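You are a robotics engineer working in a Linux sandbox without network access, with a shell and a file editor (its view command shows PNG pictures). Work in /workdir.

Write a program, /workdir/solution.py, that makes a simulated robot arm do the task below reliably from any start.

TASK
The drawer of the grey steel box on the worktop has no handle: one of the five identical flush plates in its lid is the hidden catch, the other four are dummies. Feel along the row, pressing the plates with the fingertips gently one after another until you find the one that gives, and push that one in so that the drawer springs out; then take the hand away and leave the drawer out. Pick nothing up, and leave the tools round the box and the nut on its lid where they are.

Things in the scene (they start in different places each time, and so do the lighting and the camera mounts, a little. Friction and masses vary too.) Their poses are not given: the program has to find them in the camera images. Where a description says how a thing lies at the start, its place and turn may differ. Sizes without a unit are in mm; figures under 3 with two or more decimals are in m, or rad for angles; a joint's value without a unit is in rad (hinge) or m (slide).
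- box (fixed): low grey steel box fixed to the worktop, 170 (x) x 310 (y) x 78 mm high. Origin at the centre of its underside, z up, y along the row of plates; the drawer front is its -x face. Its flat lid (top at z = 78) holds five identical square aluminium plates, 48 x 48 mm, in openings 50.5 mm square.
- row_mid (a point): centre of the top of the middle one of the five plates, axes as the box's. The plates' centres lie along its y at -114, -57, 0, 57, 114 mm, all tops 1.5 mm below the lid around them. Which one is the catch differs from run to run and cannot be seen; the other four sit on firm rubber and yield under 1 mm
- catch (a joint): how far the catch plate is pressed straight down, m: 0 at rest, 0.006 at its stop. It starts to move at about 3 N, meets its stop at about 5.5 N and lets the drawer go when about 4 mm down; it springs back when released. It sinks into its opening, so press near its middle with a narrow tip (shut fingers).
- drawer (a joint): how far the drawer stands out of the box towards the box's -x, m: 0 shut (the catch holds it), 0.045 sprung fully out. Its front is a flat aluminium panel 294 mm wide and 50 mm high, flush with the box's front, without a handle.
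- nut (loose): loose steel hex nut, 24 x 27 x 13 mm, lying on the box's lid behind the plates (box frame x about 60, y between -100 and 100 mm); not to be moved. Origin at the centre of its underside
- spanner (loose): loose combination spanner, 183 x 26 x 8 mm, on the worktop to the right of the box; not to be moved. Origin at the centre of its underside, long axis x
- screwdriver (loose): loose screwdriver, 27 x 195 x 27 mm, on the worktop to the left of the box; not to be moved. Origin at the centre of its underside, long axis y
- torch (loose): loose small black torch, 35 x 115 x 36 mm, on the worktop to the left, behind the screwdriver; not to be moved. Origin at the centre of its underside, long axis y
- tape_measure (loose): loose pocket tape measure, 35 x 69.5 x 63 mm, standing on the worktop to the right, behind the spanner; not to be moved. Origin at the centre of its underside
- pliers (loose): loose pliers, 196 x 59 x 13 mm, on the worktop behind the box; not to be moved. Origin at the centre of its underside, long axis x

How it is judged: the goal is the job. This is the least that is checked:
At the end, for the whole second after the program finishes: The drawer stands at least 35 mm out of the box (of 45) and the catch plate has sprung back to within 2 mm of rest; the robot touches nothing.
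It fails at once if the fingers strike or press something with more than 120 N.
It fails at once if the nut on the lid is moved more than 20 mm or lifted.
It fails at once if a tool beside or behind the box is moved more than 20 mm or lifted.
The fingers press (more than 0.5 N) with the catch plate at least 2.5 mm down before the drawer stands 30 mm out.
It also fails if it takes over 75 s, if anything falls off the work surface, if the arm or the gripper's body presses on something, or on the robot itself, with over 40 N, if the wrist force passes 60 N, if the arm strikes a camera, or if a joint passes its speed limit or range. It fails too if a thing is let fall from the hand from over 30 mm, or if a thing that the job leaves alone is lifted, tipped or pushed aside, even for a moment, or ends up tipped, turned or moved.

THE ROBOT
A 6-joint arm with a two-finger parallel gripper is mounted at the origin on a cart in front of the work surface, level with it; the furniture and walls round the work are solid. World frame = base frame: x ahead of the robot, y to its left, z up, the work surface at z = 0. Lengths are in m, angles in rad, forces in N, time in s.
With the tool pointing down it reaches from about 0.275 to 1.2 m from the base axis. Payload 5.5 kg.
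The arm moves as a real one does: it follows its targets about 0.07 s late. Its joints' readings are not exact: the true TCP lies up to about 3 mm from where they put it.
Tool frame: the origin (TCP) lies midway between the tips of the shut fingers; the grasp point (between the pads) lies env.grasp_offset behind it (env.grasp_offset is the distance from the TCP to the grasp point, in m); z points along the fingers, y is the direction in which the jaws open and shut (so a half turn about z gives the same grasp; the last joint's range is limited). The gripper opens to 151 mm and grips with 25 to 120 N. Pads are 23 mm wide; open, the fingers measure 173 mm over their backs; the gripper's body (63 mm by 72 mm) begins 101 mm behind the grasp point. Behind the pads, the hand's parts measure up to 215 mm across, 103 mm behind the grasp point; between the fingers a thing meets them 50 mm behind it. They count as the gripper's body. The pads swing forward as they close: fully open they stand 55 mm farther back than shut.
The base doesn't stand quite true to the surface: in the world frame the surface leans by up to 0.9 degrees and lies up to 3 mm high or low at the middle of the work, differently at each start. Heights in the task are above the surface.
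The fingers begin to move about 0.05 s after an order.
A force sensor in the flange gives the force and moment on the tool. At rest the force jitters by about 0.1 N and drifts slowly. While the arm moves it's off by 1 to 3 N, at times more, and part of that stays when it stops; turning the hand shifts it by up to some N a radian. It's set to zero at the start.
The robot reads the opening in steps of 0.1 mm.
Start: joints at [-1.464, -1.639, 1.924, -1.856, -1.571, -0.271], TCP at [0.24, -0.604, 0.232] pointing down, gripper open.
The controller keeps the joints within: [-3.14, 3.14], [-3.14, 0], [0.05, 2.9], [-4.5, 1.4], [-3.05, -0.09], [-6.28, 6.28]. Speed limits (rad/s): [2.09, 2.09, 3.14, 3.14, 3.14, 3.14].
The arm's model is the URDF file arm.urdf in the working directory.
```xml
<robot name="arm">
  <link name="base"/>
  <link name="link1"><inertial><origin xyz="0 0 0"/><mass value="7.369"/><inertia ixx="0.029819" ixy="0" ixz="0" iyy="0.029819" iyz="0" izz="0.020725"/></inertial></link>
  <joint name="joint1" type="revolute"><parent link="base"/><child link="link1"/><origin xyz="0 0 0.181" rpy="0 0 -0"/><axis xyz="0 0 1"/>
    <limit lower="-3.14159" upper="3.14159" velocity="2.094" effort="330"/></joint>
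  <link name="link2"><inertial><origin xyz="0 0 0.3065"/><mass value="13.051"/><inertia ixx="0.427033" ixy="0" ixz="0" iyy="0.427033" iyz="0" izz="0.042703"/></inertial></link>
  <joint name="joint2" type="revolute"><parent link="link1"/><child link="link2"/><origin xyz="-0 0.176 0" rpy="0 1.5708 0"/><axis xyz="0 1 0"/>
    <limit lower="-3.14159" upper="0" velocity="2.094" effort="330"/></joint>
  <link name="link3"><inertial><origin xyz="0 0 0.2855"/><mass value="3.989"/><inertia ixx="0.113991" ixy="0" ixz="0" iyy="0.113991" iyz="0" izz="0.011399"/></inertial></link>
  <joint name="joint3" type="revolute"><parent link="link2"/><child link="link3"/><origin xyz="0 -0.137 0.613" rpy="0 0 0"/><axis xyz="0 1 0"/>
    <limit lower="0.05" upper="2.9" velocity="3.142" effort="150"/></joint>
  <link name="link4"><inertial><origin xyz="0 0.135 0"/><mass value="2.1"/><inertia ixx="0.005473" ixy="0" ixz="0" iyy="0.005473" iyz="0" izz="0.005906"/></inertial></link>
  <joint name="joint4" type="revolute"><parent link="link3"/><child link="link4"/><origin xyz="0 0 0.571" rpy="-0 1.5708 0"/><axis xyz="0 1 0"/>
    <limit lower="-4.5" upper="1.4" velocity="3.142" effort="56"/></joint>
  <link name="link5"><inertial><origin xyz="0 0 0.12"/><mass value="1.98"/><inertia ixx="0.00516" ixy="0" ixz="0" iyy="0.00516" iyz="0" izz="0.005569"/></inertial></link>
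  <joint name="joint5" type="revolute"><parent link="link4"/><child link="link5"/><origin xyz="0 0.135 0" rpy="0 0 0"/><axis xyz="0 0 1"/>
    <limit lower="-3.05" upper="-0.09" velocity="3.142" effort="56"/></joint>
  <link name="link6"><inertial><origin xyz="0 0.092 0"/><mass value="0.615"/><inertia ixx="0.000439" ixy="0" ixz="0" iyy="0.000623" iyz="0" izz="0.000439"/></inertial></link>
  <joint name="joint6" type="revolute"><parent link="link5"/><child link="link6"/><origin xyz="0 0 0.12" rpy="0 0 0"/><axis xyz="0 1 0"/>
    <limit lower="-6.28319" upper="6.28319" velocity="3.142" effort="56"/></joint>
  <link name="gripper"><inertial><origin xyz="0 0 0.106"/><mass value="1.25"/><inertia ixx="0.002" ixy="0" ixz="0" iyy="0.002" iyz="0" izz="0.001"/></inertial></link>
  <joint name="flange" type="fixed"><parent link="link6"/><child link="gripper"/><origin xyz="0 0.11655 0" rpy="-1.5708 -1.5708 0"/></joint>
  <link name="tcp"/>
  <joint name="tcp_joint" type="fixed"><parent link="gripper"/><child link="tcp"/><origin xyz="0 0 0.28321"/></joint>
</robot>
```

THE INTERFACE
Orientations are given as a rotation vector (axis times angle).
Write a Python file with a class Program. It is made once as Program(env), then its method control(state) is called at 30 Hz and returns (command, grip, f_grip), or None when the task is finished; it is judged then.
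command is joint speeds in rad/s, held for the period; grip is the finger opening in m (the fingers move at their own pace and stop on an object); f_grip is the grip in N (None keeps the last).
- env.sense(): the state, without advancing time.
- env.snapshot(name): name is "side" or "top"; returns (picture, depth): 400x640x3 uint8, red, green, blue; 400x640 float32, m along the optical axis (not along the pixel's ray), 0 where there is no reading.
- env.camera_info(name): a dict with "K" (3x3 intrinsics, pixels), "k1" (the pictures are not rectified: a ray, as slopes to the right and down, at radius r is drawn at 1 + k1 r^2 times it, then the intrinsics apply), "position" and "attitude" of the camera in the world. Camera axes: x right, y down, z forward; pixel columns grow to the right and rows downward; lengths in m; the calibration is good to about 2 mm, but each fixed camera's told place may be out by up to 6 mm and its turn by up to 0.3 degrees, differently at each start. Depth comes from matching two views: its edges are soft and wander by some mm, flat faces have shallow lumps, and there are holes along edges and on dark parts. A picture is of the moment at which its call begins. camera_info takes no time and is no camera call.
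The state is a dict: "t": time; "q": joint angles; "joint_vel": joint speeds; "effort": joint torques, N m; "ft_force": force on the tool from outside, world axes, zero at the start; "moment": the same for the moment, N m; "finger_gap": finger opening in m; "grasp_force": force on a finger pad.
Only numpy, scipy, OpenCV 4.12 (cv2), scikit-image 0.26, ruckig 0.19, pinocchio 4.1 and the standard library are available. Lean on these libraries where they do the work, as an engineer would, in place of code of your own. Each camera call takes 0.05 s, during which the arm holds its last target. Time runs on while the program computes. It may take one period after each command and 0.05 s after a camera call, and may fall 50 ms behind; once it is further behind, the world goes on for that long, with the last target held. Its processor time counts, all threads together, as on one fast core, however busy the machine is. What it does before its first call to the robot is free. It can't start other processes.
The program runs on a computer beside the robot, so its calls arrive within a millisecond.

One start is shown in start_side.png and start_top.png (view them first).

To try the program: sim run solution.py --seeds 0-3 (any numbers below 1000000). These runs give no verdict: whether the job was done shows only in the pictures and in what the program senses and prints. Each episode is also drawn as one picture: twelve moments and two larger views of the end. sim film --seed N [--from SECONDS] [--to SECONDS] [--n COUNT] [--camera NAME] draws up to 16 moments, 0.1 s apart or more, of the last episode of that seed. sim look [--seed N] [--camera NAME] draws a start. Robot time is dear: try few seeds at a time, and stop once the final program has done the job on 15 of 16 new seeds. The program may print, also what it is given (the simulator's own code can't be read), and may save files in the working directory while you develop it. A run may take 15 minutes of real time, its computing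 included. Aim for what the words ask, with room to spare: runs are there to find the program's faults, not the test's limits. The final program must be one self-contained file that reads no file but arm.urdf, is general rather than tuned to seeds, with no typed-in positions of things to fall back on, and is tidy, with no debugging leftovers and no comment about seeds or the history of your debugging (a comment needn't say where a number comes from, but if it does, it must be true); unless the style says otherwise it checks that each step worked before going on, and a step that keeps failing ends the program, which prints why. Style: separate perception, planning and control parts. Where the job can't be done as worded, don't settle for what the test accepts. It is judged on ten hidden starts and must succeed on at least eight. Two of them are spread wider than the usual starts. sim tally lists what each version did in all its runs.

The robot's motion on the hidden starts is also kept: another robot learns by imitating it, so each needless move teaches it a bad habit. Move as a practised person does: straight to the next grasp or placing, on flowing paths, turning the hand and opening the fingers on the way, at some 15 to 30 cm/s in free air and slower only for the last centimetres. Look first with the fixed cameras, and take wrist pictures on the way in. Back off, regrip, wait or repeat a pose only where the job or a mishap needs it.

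View /workdir/start_side.png

View /workdir/start_top.png

```bash
cd /workdir; ls -la; sim --help; sim run --help; nproc; python3 -c "import matplotlib"
```

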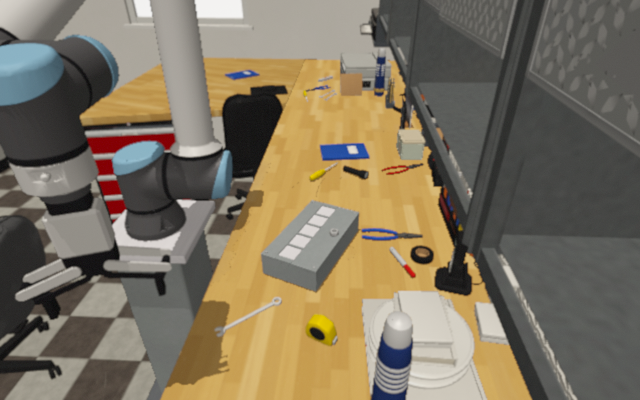

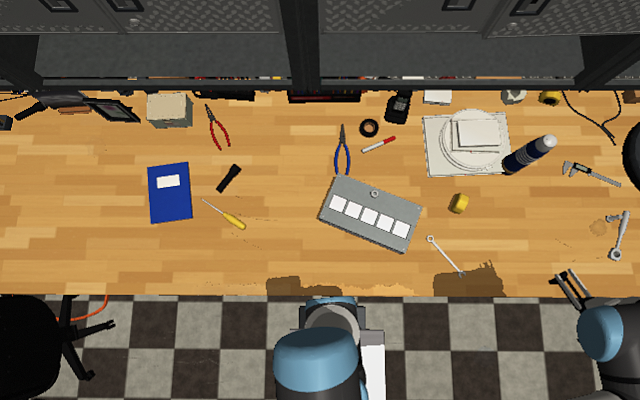

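```text
total 676
drwxr-xr-x  3 agent agent   4096 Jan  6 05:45 .
drwxr-xr-x 23 root  root    4096 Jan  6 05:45 ..
-rw-r--r--  1 agent agent   2863 Jan  1  1970 arm.urdf
drwxr-xr-x  2 agent agent   4096 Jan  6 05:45 pics
-rw-r--r--  1 agent agent 336316 Jan  1  1970 start_side.png
-rw-r--r--  1 agent agent 334358 Jan  1  1970 start_top.png
usage: sim [-h] {run,look,film,tally} ...

positional arguments:
  {run,look,film,tally}

options:
  -h, --help            show this help message and exit
usage: sim run [-h] [--seeds SEEDS] [--film] program

positional arguments:
  program

options:
  -h, --help     show this help message and exit
  --seeds SEEDS
  --film
4
Traceback (most recent call last):
  File "<string>", line 1, in <module>
    import matplotlib
ModuleNotFoundError: No module named 'matplotlib'
```

```bash
cd /workdir; mkdir -p dev data; cat > dev/grab.py <<'E'
import numpy as np, pickle, time, os
class Program:
    def __init__(s, env):
        s.env=env
        d={}
        for n in ("top","side"):
            d[n]=[env.snapshot(n) for _ in range(3)]
            d[n+"_info"]=env.camera_info(n)
        d["state"]=env.sense(); d["go"]=env.grasp_offset
        print(d["top_info"],d["side_info"],d["state"],d["go"],[a for a in dir(env) if a[0]!='_'])
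        pickle.dump(d,open("data/g_%d.pkl"%(time.time()*1000),"wb"))
    def control(s,st): return None
E
sim run dev/grab.py --seeds 0-7; ls data pics; sim look --help; sim film --help
```

```text
seed 0: ran (1.6 s)
  peaks (forces smoothed over 0.04 s; joint_speed as a share of its limit): {'wrist_N': 0.07, 'joint_speed': 0.0}
  printed:
    {'K': array([[390.10878267,   0.        , 320.14036826],
           [  0.        , 390.10878267, 198.15017952],
           [  0.        ,   0.        ,   1.        ]]), 'k1': -0.001697045375179115, 'position': array([0.35406366, 0.04468955, 1.37125438]), 'attitude': array([-2.12568548,  2.12134332, -0.18671936])} {'K': array([[398.77334749,   0.        , 324.48430223],
           [  0.        , 398.77334749, 200.52834594],
           [  0.        ,   0.        ,   1.        ]]), 'k1': 0.016164417593288415, 'position': array([ 0.6215011 , -1.08781328,  0.75727796]), 'attitude': array([-2.11571714, -0.02266182,  0.04054397])} {'t': 0.3, 'q': array([-1.46400243, -1.63869916,  1.92419879, -1.85629863, -1.57079689,
           -0.27099892]), 'joint_vel': array([-0.00163908,  0.00016902,  0.00201087,  0.0003883 , -0.00128722,
           -0.0025872 ]), 'effort': array([-3.22595964e-01, -4.01458575e+01, -4.73017969e+01, -4.46778158e+00,
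            4.88882581e-02, -7.22783265e-03]), 'ft_force': array([-0.11595258,  0.02071421, -0.00216485]), 'moment': array([0.00955908, 0.00094327, 0.00047448]), 'grasp_force': 0.0, 'finger_gap': 0.15079199999999998} 0.018 ['Unreachable', 'camera_info', 'grasp_offset', 'sense', 'snapshot']
seed 1: ran (1.6 s)
  peaks (forces smoothed over 0.04 s; joint_speed as a share of its limit): {'wrist_N': 0.06, 'joint_speed': 0.0}
  printed:
    {'K': array([[390.10878267,   0.        , 320.14036826],
           [  0.        , 390.10878267, 198.15017952],
           [  0.        ,   0.        ,   1.        ]]), 'k1': -0.001697045375179115, 'position': array([0.37044008, 0.04656822, 1.36651553]), 'attitude': array([-2.128852  ,  2.16900517, -0.16263647])} {'K': array([[398.77334749,   0.        , 324.48430223],
           [  0.        , 398.77334749, 200.52834594],
           [  0.        ,   0.        ,   1.        ]]), 'k1': 0.016164417593288415, 'position': array([ 0.64867103, -1.07581213,  0.78718649]), 'attitude': array([-2.15597486, -0.04406385,  0.05486489])} {'t': 0.3, 'q': array([-1.46399971, -1.63870155,  1.92419959, -1.85630052, -1.57079988,
           -0.27100008]), 'joint_vel': array([-0.00123348,  0.00126579, -0.00058065, -0.00043972, -0.0003934 ,
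            0.00126309]), 'effort': array([ 4.63749595e-01, -4.07687984e+01, -4.71384712e+01, -4.56104237e+00,
            2.26899670e-02, -2.31976037e-02]), 'ft_force': array([-0.14594545, -0.13304212, -0.05390588]), 'moment': array([-0.01553939,  0.00030808, -0.00670018]), 'grasp_force': 0.0, 'finger_gap': 0.15079199999999998} 0.018 ['Unreachable', 'camera_info', 'grasp_offset', 'sense', 'snapshot']
seed 2: ran (1.6 s)
  peaks (forces smoothed over 0.04 s; joint_speed as a share of its limit): {'wrist_N': 0.04, 'joint_speed': 0.0}
  printed:
    {'K': array([[390.10878267,   0.        , 320.14036826],
           [  0.        , 390.10878267, 198.15017952],
           [  0.        ,   0.        ,   1.        ]]), 'k1': -0.001697045375179115, 'position': array([0.33608147, 0.02343375, 1.39149022]), 'attitude': array([-2.08748728,  2.15248652, -0.17417431])} {'K': array([[398.77334749,   0.        , 324.48430223],
           [  0.        , 398.77334749, 200.52834594],
           [  0.        ,   0.        ,   1.        ]]), 'k1': 0.016164417593288415, 'position': array([ 0.64191708, -1.08958941,  0.77013831]), 'attitude': array([-2.1083103 , -0.03439576,  0.03438691])} {'t': 0.3, 'q': array([-1.46400026, -1.63869901,  1.92419865, -1.85630066, -1.57079798,
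           -0.27100096]), 'joint_vel': array([ 1.45039508e-05,  2.57417338e-04, -4.53234490e-04, -6.39217196e-04,
           -1.57003411e-03,  1.94795446e-03]), 'effort': array([-5.41701964e-01, -4.00389101e+01, -4.73380752e+01, -4.59862503e+00,
            4.86865164e-03, -1.88643983e-02]), 'ft_force': array([ 0.10524959, -0.15973673, -0.01058221]), 'moment': array([ 0.00010717, -0.00023895, -0.00729113]), 'grasp_force': 0.0, 'finger_gap': 0.15079199999999998} 0.018 ['Unreachable', 'camera_info', 'grasp_offset', 'sense', 'snapshot']
seed 3: ran (1.6 s)
  peaks (forces smoothed over 0.04 s; joint_speed as a share of its limit): {'wrist_N': 0.03, 'joint_speed': 0.0}
  printed:
    {'K': array([[390.10878267,   0.        , 320.14036826],
           [  0.        , 390.10878267, 198.15017952],
           [  0.        ,   0.        ,   1.        ]]), 'k1': -0.001697045375179115, 'position': array([0.33438576, 0.03151586, 1.38182172]), 'attitude': array([-2.10994005,  2.1377115 , -0.18223351])} {'K': array([[398.77334749,   0.        , 324.48430223],
           [  0.        , 398.77334749, 200.52834594],
           [  0.        ,   0.        ,   1.        ]]), 'k1': 0.016164417593288415, 'position': array([ 0.60937712, -1.08731651,  0.7722646 ]), 'attitude': array([-2.13181289, -0.06973587, -0.01545872])} {'t': 0.3, 'q': array([-1.46399781, -1.63869933,  1.92419822, -1.85630046, -1.57079589,
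           -0.27099953]), 'joint_vel': array([ 0.00016253,  0.00162663,  0.00088997, -0.00030152, -0.00143493,
           -0.00230548]), 'effort': array([-7.12031204e-01, -4.06439442e+01, -4.71860722e+01, -4.50826691e+00,
           -2.85017138e-02, -1.51134102e-02]), 'ft_force': array([-0.03743837,  0.07886934, -0.04191398]), 'moment': array([-0.00117033, -0.00205638, -0.00292812]), 'grasp_force': 0.0, 'finger_gap': 0.15079199999999998} 0.018 ['Unreachable', 'camera_info', 'grasp_offset', 'sense', 'snapshot']
seed 4: ran (1.6 s)
  peaks (forces smoothed over 0.04 s; joint_speed as a share of its limit): {'wrist_N': 0.03, 'joint_speed': 0.0}
  printed:
    {'K': array([[390.10878267,   0.        , 320.14036826],
           [  0.        , 390.10878267, 198.15017952],
           [  0.        ,   0.        ,   1.        ]]), 'k1': -0.001697045375179115, 'position': array([0.36768039, 0.04725948, 1.36542578]), 'attitude': array([-2.09967459,  2.16781933, -0.19680131])} {'K': array([[398.77334749,   0.        , 324.48430223],
           [  0.        , 398.77334749, 200.52834594],
           [  0.        ,   0.        ,   1.        ]]), 'k1': 0.016164417593288415, 'position': array([ 0.63488213, -1.07309507,  0.79322919]), 'attitude': array([-2.13927337, -0.05829207,  0.0184028 ])} {'t': 0.3, 'q': array([-1.46399974, -1.63869917,  1.9241992 , -1.85630061, -1.57079876,
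           -0.2709989 ]), 'joint_vel': array([ 2.43843069e-03, -3.38360687e-03,  2.17503843e-05, -9.08548672e-04,
            5.95142235e-04, -1.01895943e-03]), 'effort': array([ 4.29822896e-01, -4.09860700e+01, -4.71404834e+01, -4.59231391e+00,
            3.84496957e-02, -2.72136106e-02]), 'ft_force': array([ 0.13846803, -0.20529479, -0.00641481]), 'moment': array([ 0.00196892, -0.00601344, -0.0015744 ]), 'grasp_force': 0.0, 'finger_gap': 0.15079199999999998} 0.018 ['Unreachable', 'camera_info', 'grasp_offset', 'sense', 'snapshot']
seed 5: ran (1.6 s)
  peaks (forces smoothed over 0.04 s; joint_speed as a share of its limit): {'wrist_N': 0.04, 'joint_speed': 0.0}
  printed:
    {'K': array([[390.10878267,   0.        , 320.14036826],
           [  0.        , 390.10878267, 198.15017952],
           [  0.        ,   0.        ,   1.        ]]), 'k1': -0.001697045375179115, 'position': array([0.33048217, 0.02592048, 1.3897054 ]), 'attitude': array([-2.09562472,  2.13963849, -0.18940164])} {'K': array([[398.77334749,   0.        , 324.48430223],
           [  0.        , 398.77334749, 200.52834594],
           [  0.        ,   0.        ,   1.        ]]), 'k1': 0.016164417593288415, 'position': array([ 0.65005331, -1.09651642,  0.75760617]), 'attitude': array([-2.10605369, -0.05219686,  0.05287991])} {'t': 0.3, 'q': array([-1.46399734, -1.63869797,  1.92420187, -1.85629962, -1.57079855,
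           -0.27099835]), 'joint_vel': array([-0.0001427 , -0.00111931,  0.00077457,  0.0002787 ,  0.00101597,
            0.00250951]), 'effort': array([-4.37498966e-01, -3.97268887e+01, -4.73409336e+01, -4.62694520e+00,
            6.73759310e-02, -1.69388931e-02]), 'ft_force': array([ 0.08649971, -0.04421966, -0.07435333]), 'moment': array([-0.00561696,  0.00203654,  0.01088556]), 'grasp_force': 0.0, 'finger_gap': 0.15079199999999998} 0.018 ['Unreachable', 'camera_info', 'grasp_offset', 'sense', 'snapshot']
seed 6: ran (1.6 s)
  peaks (forces smoothed over 0.04 s; joint_speed as a share of its limit): {'wrist_N': 0.04, 'joint_speed': 0.0}
  printed:
    {'K': array([[390.10878267,   0.        , 320.14036826],
           [  0.        , 390.10878267, 198.15017952],
           [  0.        ,   0.        ,   1.        ]]), 'k1': -0.001697045375179115, 'position': array([0.35277789, 0.02147776, 1.39632931]), 'attitude': array([-2.15867174,  2.10898877, -0.16816061])} {'K': array([[398.77334749,   0.        , 324.48430223],
           [  0.        , 398.77334749, 200.52834594],
           [  0.        ,   0.        ,   1.        ]]), 'k1': 0.016164417593288415, 'position': array([ 0.63258361, -1.08856799,  0.7871721 ]), 'attitude': array([-2.12913994, -0.0407959 ,  0.02940322])} {'t': 0.3, 'q': array([-1.46399959, -1.63869996,  1.92420249, -1.85629875, -1.57079892,
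           -0.2710011 ]), 'joint_vel': array([-6.28047308e-05, -1.84876780e-03,  1.32381169e-03, -1.64663578e-03,
            4.01651054e-04,  2.59528488e-04]), 'effort': array([ 3.36566314e-01, -4.05916223e+01, -4.71994968e+01, -4.57607765e+00,
            3.19047124e-03, -1.92624205e-02]), 'ft_force': array([-0.27643092, -0.39905148, -0.01867951]), 'moment': array([ 0.00405604, -0.00294004,  0.00174345]), 'grasp_force': 0.0, 'finger_gap': 0.15079199999999998} 0.018 ['Unreachable', 'camera_info', 'grasp_offset', 'sense', 'snapshot']
seed 7: ran (1.6 s)
  peaks (forces smoothed over 0.04 s; joint_speed as a share of its limit): {'wrist_N': 0.04, 'joint_speed': 0.0}
  printed:
    {'K': array([[390.10878267,   0.        , 320.14036826],
           [  0.        , 390.10878267, 198.15017952],
           [  0.        ,   0.        ,   1.        ]]), 'k1': -0.001697045375179115, 'position': array([0.34523956, 0.03779879, 1.36053312]), 'attitude': array([-2.12204856,  2.15328294, -0.19947922])} {'K': array([[398.77334749,   0.        , 324.48430223],
           [  0.        , 398.77334749, 200.52834594],
           [  0.        ,   0.        ,   1.        ]]), 'k1': 0.016164417593288415, 'position': array([ 0.61781257, -1.10963318,  0.74600788]), 'attitude': array([-2.09636119, -0.07390537,  0.00638901])} {'t': 0.3, 'q': array([-1.46400121, -1.63870008,  1.92420046, -1.8563001 , -1.57080176,
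           -0.27099938]), 'joint_vel': array([-0.00157083,  0.0004035 , -0.00123031,  0.00162166,  0.00180128,
           -0.00139466]), 'effort': array([-7.60071963e-01, -3.98950575e+01, -4.73415915e+01, -4.49096587e+00,
            1.59751800e-02,  1.28722259e-02]), 'ft_force': array([-0.06767465, -0.14824678,  0.06893194]), 'moment': array([ 0.00611668, -0.00261444, -0.0024926 ]), 'grasp_force': 0.0, 'finger_gap': 0.15079199999999998} 0.018 ['Unreachable', 'camera_info', 'grasp_offset', 'sense', 'snapshot']
8 run
data:
g_1799214333699.pkl
g_1799214333925.pkl
g_1799214333947.pkl
g_1799214336893.pkl
g_1799214345282.pkl
g_1799214345409.pkl
g_1799214345645.pkl
g_1799214348516.pkl

pics:
usage: sim look [-h] [--seed SEED] [--camera CAMERA]

options:
  -h, --help       show this help message and exit
  --seed SEED
  --camera CAMERA
usage: sim film [-h] [--seed SEED] [--from START] [--to STOP] [--n N]
                [--camera CAMERA]

options:
  -h, --help       show this help message and exit
  --seed SEED
  --from START
  --to STOP
  --n N
  --camera CAMERA
```

```bash
cd /workdir; cat > dev/view.py <<'E'
import numpy as np, pickle, glob, cv2
from scipy.spatial.transform import Rotation as R
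def cloud(depth,info):
    K=info['K'];v,u=np.mgrid[:400,:640]
    d=np.stack([(u-K[0,2])/K[0,0],(v-K[1,2])/K[1,1]],-1);r=d.copy()
    for _ in range(4): r=d/(1+info['k1']*(r**2).sum(-1,keepdims=True))
    p=np.concatenate([r,np.ones((400,640,1))],-1)*depth[...,None]
    return p@R.from_rotvec(info['attitude']).as_matrix().T+info['position']
if __name__=="__main__":
  for cam,sl in (("top",np.s_[130:290,240:460]),("side",np.s_[170:330,210:430])):
    rows=[]
    for f in sorted(glob.glob('data/g_*'))[:8]:
        d=pickle.load(open(f,'rb'));im,de=d[cam][0];P=cloud(de,d[cam+'_info'])
        h=cv2.applyColorMap(np.clip((P[...,2]+.01)/.11*255,0,255).astype(np.uint8),cv2.COLORMAP_TURBO);h[de==0]=0
        rows.append(cv2.resize(np.hstack([im[sl][...,::-1],h[sl]]),None,fx=2,fy=2,interpolation=cv2.INTER_NEAREST))
    cv2.imwrite('pics/%s.png'%cam,np.vstack([np.hstack(rows[i:i+2]) for i in range(0,8,2)]))
E
python3 dev/view.py
```

View /workdir/pics/top.png

View /workdir/pics/side.png

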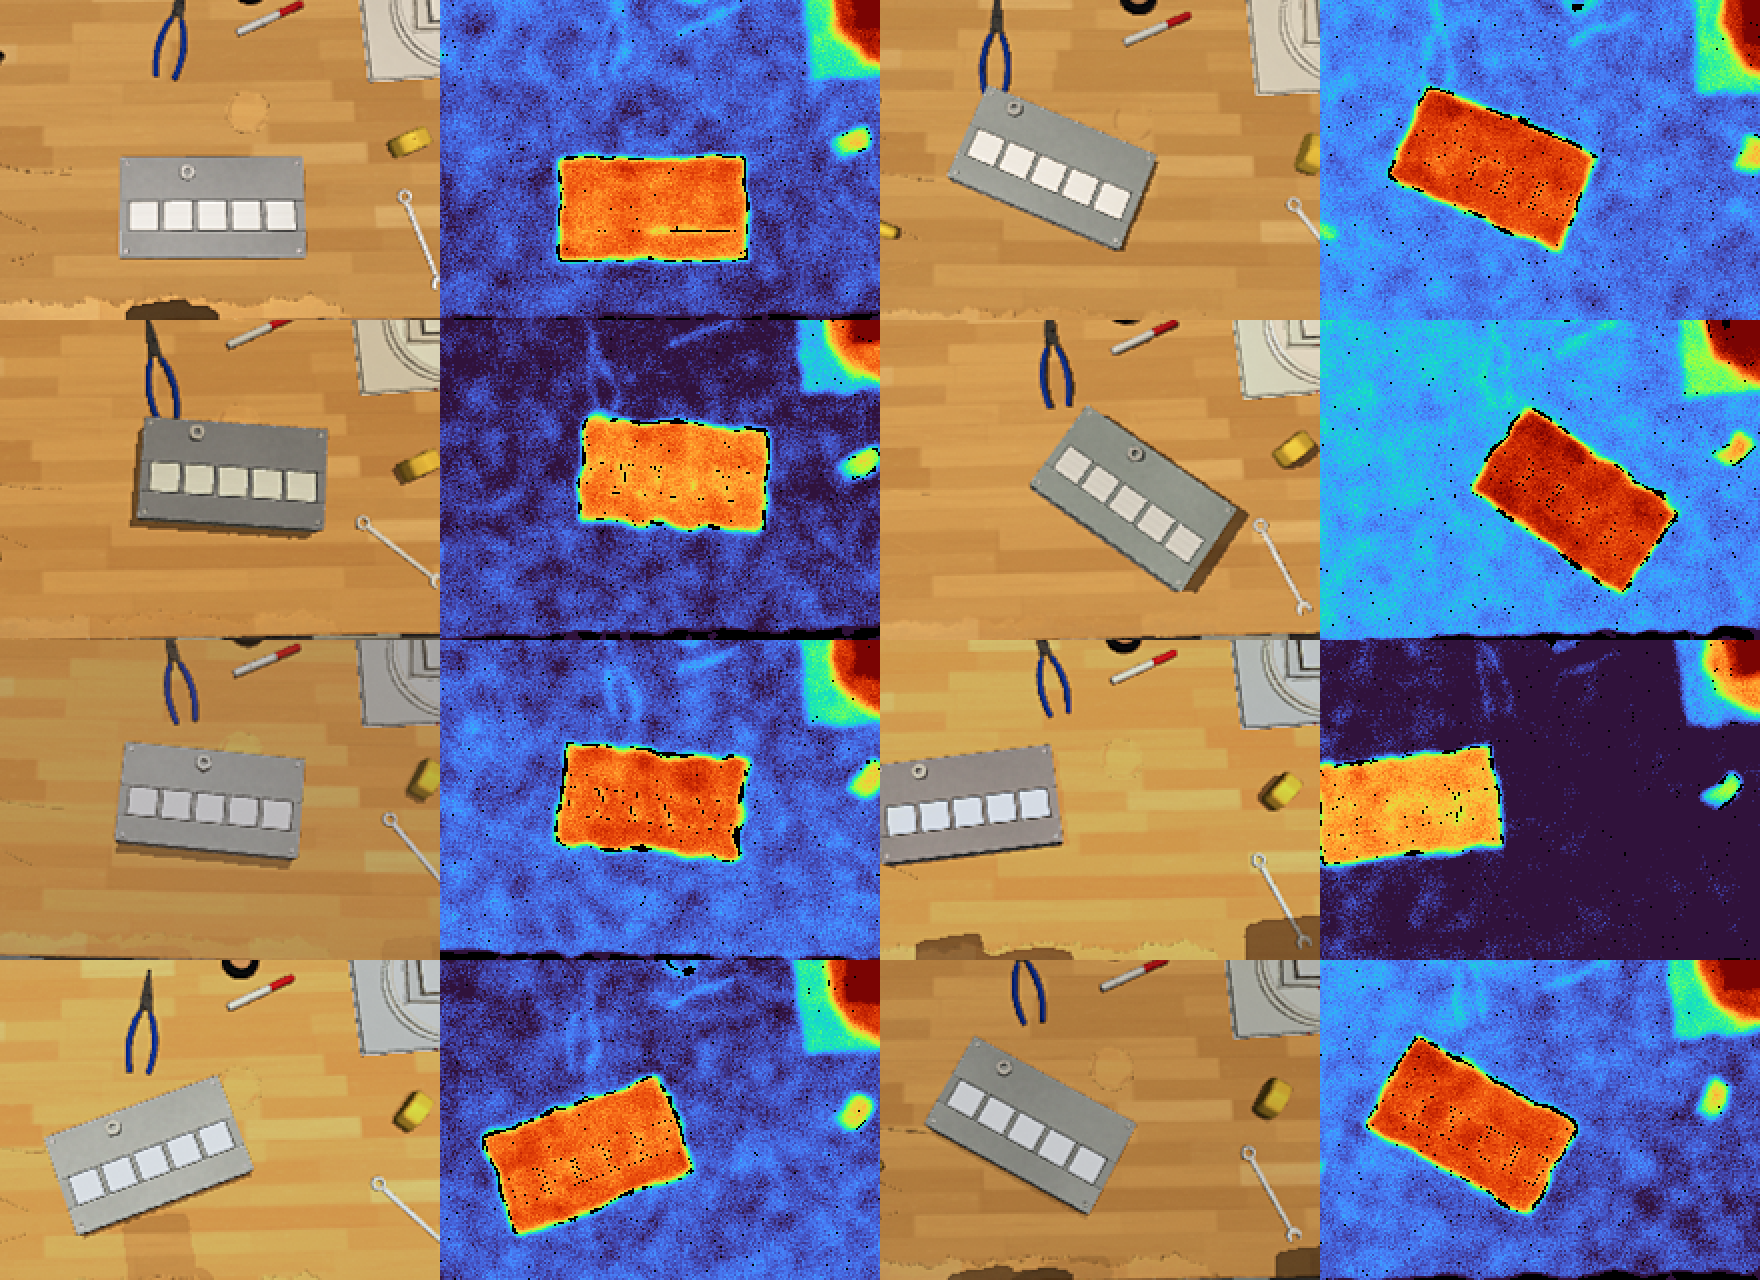

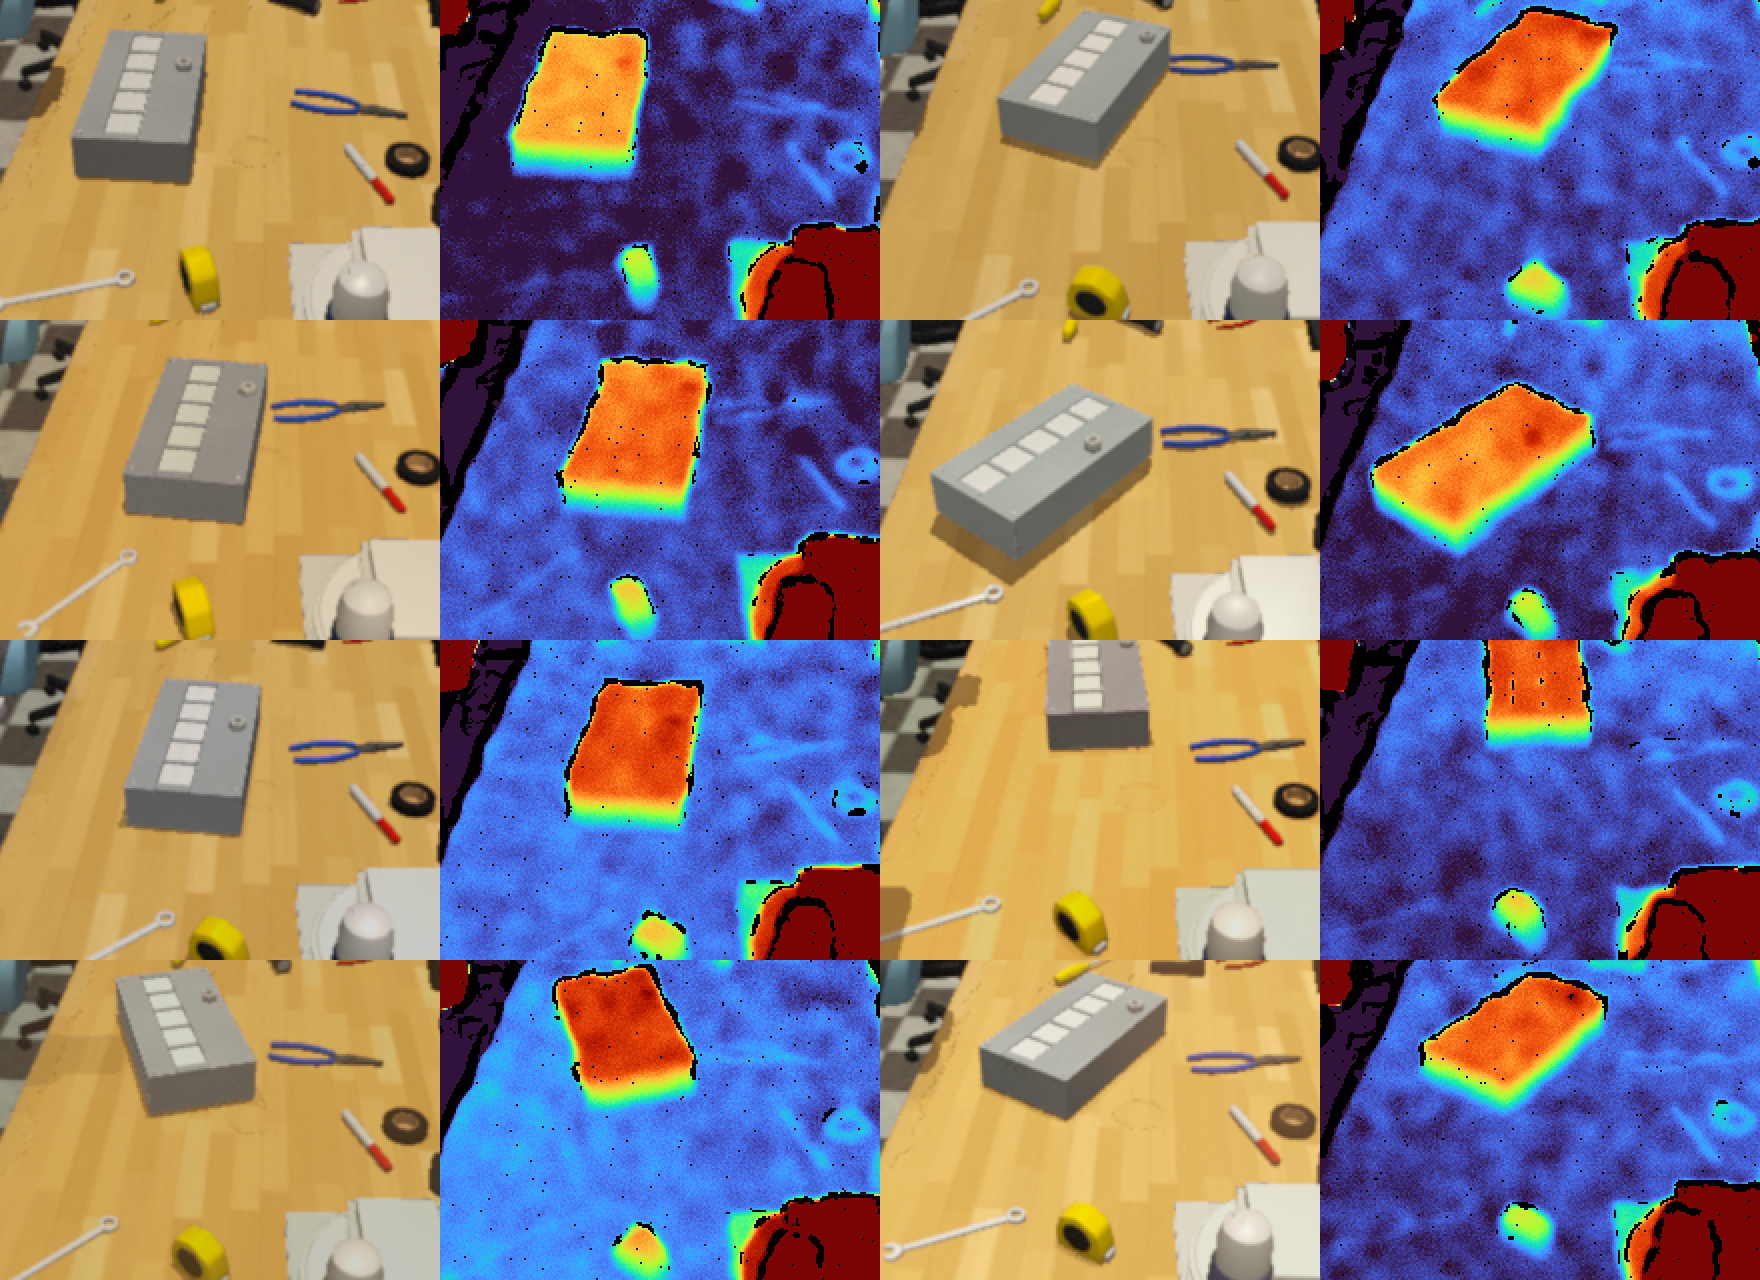

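```bash
cd /workdir; cat > solution.py <<'E'
"""Find the hidden catch among the five plates of a steel box by touch and release its drawer.

Perception locates the row of plates with the two fixed cameras and checks the drawer.
Planning lays timed curves for the fingertips. Control follows them and does the pressing.
"""
from dataclasses import dataclass

import cv2
import numpy as np
import pinocchio as pin
from ruckig import InputParameter, Ruckig, Trajectory
from scipy.interpolate import BPoly
from scipy.spatial.transform import Rotation

DT = 1 / 30
UP = np.array([0.0, 0.0, 1.0])
CAMERAS = ("top", "side")

# The box, m.
LID_SIZE = np.array([0.170, 0.310])
LID_HEIGHT = 0.078
PLATE_HEIGHT = LID_HEIGHT - 0.0015
PLATE_SIZE = 0.048
OPENING_SIZE = 0.0505
PLATE_OFFSETS = 0.057 * np.arange(-2, 3)


class StepFailed(Exception):
    """A step of the job did not work; the message says why."""


def yaw_matrix(yaw):
    return Rotation.from_euler("z", yaw).as_matrix()


@dataclass
class Frame:
    """An upright frame in the world."""
    origin: np.ndarray
    yaw: float

    def to_world(self, local):
        return np.asarray(local) @ yaw_matrix(self.yaw).T + self.origin

    def to_local(self, world):
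        return (world - self.origin) @ yaw_matrix(self.yaw)


# ---------------------------------------------------------------- perception

class View:
    """One picture and depth map of a fixed camera, with its geometry."""

    def __init__(self, env, name):
        info = env.camera_info(name)
        self.K, self.k1 = np.asarray(info["K"]), info["k1"]
        self.position = np.asarray(info["position"])
        self.rotation = Rotation.from_rotvec(info["attitude"]).as_matrix()
        picture, self.depth = env.snapshot(name)
        self.grey = cv2.cvtColor(picture, cv2.COLOR_RGB2GRAY).astype(np.float32)

    def cloud(self, step=2):
        """World points of every step-th pixel that has a depth."""
        rows, cols = step * np.array(np.nonzero(self.depth[::step, ::step]))
        drawn = (np.column_stack([cols, rows]) - self.K[:2, 2]) / np.diag(self.K)[:2]
        slopes = drawn / (1 + self.k1 * np.sum(drawn ** 2, axis=1, keepdims=True))
        rays = np.column_stack([slopes, np.ones(len(slopes))])
        return (rays * self.depth[rows, cols, None]) @ self.rotation.T + self.position

    def sample(self, points):
        """The grey levels at a grid of world points."""
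        local = (points - self.position) @ self.rotation
        slopes = local[..., :2] / local[..., 2:]
        drawn = slopes * (1 + self.k1 * np.sum(slopes ** 2, axis=-1, keepdims=True))
        pixels = (drawn * np.diag(self.K)[:2] + self.K[:2, 2]).astype(np.float32)
        return cv2.remap(self.grey, pixels, None, cv2.INTER_LINEAR)


def find_lid(cloud):
    """The frame of the lid-sized rectangle at lid height, x pointing away from the robot."""
    cell, reach = 0.008, 1.2
    points = cloud[(np.abs(cloud[:, 2] - LID_HEIGHT) < 0.025) & (cloud[:, 0] > 0)
                   & (np.linalg.norm(cloud[:, :2], axis=1) < reach)]
    cells = tuple(((points[:, :2] + [0, reach]) / cell).astype(int).T)
    grid = np.zeros((int(reach / cell) + 1, int(2 * reach / cell) + 1), np.uint8)
    grid[cells] = 1
    grid = cv2.morphologyEx(grid, cv2.MORPH_CLOSE, np.ones((3, 3), np.uint8))
    grid = cv2.morphologyEx(grid, cv2.MORPH_OPEN, np.ones((5, 5), np.uint8))
    count, labels = cv2.connectedComponents(grid)
    best, best_misfit = None, 0.04
    for label in range(1, count):
        patch = points[labels[cells] == label]
        if len(patch) < 100:
            continue
        centre, size, angle = cv2.minAreaRect(patch[:, :2].astype(np.float32))
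        misfit = np.abs(np.sort(size) - LID_SIZE).max()
        if misfit < best_misfit:
            yaw = np.radians(angle) + (np.pi / 2 if size[0] > size[1] else 0)
            if np.dot([np.cos(yaw), np.sin(yaw)], centre) < 0:
                yaw -= np.pi
            best, best_misfit = Frame(np.array([*centre, np.median(patch[:, 2])]), yaw), misfit
    return best


def plane_grid(half_x, half_y, pixel):
    """Local points of a level patch; columns run along x and rows along y."""
    nx, ny = round(half_x / pixel), round(half_y / pixel)
    x, y = np.meshgrid(np.arange(-nx, nx + 1) * pixel, np.arange(-ny, ny + 1) * pixel)
    return np.stack([x, y, np.zeros_like(x)], axis=-1)


def row_template(pixel):
    """The row as seen from above: bright plates with dark gaps in a grey lid."""
    grid = plane_grid(0.036, 0.147, pixel)
    along = np.abs(grid[..., 1, None] - PLATE_OFFSETS).min(axis=-1)
    distance = np.maximum(np.abs(grid[..., 0]), along)
    plate, opening = (np.clip((size / 2 - distance) / pixel + 0.5, 0, 1)
                      for size in (PLATE_SIZE, OPENING_SIZE))
    return cv2.GaussianBlur((2 * plate - opening).astype(np.float32), (0, 0), 0.002 / pixel)


def find_row(view, lid):
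    """The frame of the middle plate in one view, or None if the row is not recognised."""
    pixel = 0.0015
    template = row_template(pixel)
    grid = plane_grid(0.085, 0.175, pixel)
    plane = Frame(np.array([*lid.origin[:2], PLATE_HEIGHT]), lid.yaw)
    image = view.sample(plane.to_world(grid))
    corner = cv2.minMaxLoc(cv2.matchTemplate(image, template, cv2.TM_CCOEFF_NORMED))[3]
    warp = np.float32([[1, 0, corner[0]], [0, 1, corner[1]]])
    try:
        score, warp = cv2.findTransformECC(
            template, image, warp, cv2.MOTION_EUCLIDEAN,
            (cv2.TERM_CRITERIA_COUNT | cv2.TERM_CRITERIA_EPS, 30, 1e-4), None, 3)
    except cv2.error:
        return None
    if score < 0.6:
        return None
    centre = warp @ [template.shape[1] // 2, template.shape[0] // 2, 1]
    row = Frame(plane.to_world(grid[0, 0] + [*(centre * pixel), 0]),
                lid.yaw + np.arctan2(warp[1, 0], warp[0, 0]))
    row.score = score
    return row
E
cat > dev/off.py <<'E'
import sys,glob,pickle,time; sys.path.insert(0,'.')
from solution import *
np.set_printoptions(precision=1,suppress=True)
class Env:
    def __init__(s,d): s.d=d
    def camera_info(s,n): return s.d[n+'_info']
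    def snapshot(s,n): return s.d[n][0]
if __name__=="__main__":
  for f in sorted(glob.glob('data/g_*')):
    e=Env(pickle.load(open(f,'rb')));o=[];t=time.process_time()
    for n in CAMERAS:
        v=View(e,n);l=find_lid(v.cloud())
        if l is None: print(n,'no lid');continue
        r=find_row(v,l);o.append(r)
        print(n,l.origin*1e3,round(np.degrees(l.yaw),1),r.origin*1e3,round(np.degrees(r.yaw),2),round(r.score,2),l.to_local(r.origin)*1e3)
    print('   diff',(o[0].origin-o[-1].origin)*1e3,time.process_time()-t)
E
python3 dev/off.py
```

```text
top [450.6 -46.1  74.8] -0.7 [437.5 -42.3  76.5] -0.52 0.97 [-13.1   3.6   1.7]
side [456.9 -43.1  67. ] -2.5 [444.1 -53.   76.5] -0.72 0.97 [-12.4 -10.5   9.5]
   diff [-6.5 10.7  0. ] 0.07541447700000004
top [543.9  34.8  82.5] -23.7 [529.5  40.7  76.5] -22.91 0.99 [-15.5  -0.4  -6. ]
side [533.9  38.2  77.4] -24.5 [524.2  44.8  76.5] -22.37 0.97 [-11.5   2.   -0.9]
   diff [ 5.3 -4.1  0. ] 0.06581065499999994
top [530.7 -84.8  71.5] -3.0 [515.3 -81.8  76.5] -4.95 0.97 [-15.5   2.2   5. ]
side [539.3 -92.1  75.3] -5.3 [523.7 -94.   76.5] -5.17 0.98 [-15.4  -3.3   1.2]
   diff [-8.4 12.2  0. ] 0.056532601999999876
top [ 502.5 -113.7   87.5] -37.6 [ 490.9 -103.2   76.5] -37.58 0.98 [-15.6   1.2 -11. ]
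side [500.3 -97.1  72.2] -37.8 [ 489.7 -105.    76.5] -36.4 0.98 [ -3.5 -12.7   4.3]
   diff [1.2 1.8 0. ] 0.06039116600000005
top [530.8 -55.1  78.1] -4.7 [518.4 -52.1  76.5] -4.34 0.93 [-12.6   2.   -1.6]
side [534.9 -50.7  80.6] -3.8 [522.3 -41.8  76.5] -4.69 0.98 [-13.1   8.1  -4.1]
   diff [ -3.9 -10.3   0. ] 0.05899758699999991
top [540.  162.8  66.8] 6.5 [524.4 163.1  76.5] 5.82 0.97 [-15.5   2.    9.7]
side [538.6 162.   78.8] 7.0 [520.8 170.8  76.5] 6.41 0.93 [-16.6  10.9  -2.3]
   diff [ 3.6 -7.7  0. ] 0.06087410500000012
top [501.5  54.9  76.4] 19.0 [486.7  51.2  76.5] 18.48 0.9 [-15.2   1.3   0.1]
side [508.8  36.6  85. ] 17.8 [488.4  51.7  76.5] 18.76 0.97 [-14.8  20.6  -8.5]
   diff [-1.6 -0.6  0. ] 0.0554151249999999
top [524.9  35.7  81. ] -29.5 [511.2  43.8  76.5] -29.58 0.97 [-15.9   0.3  -4.5]
side [514.8  45.2  76.4] -29.9 [506.1  45.4  76.5] -28.8 0.96 [-7.6 -4.2  0.1]
   diff [ 5.1 -1.5  0. ] 0.05822273499999997
```

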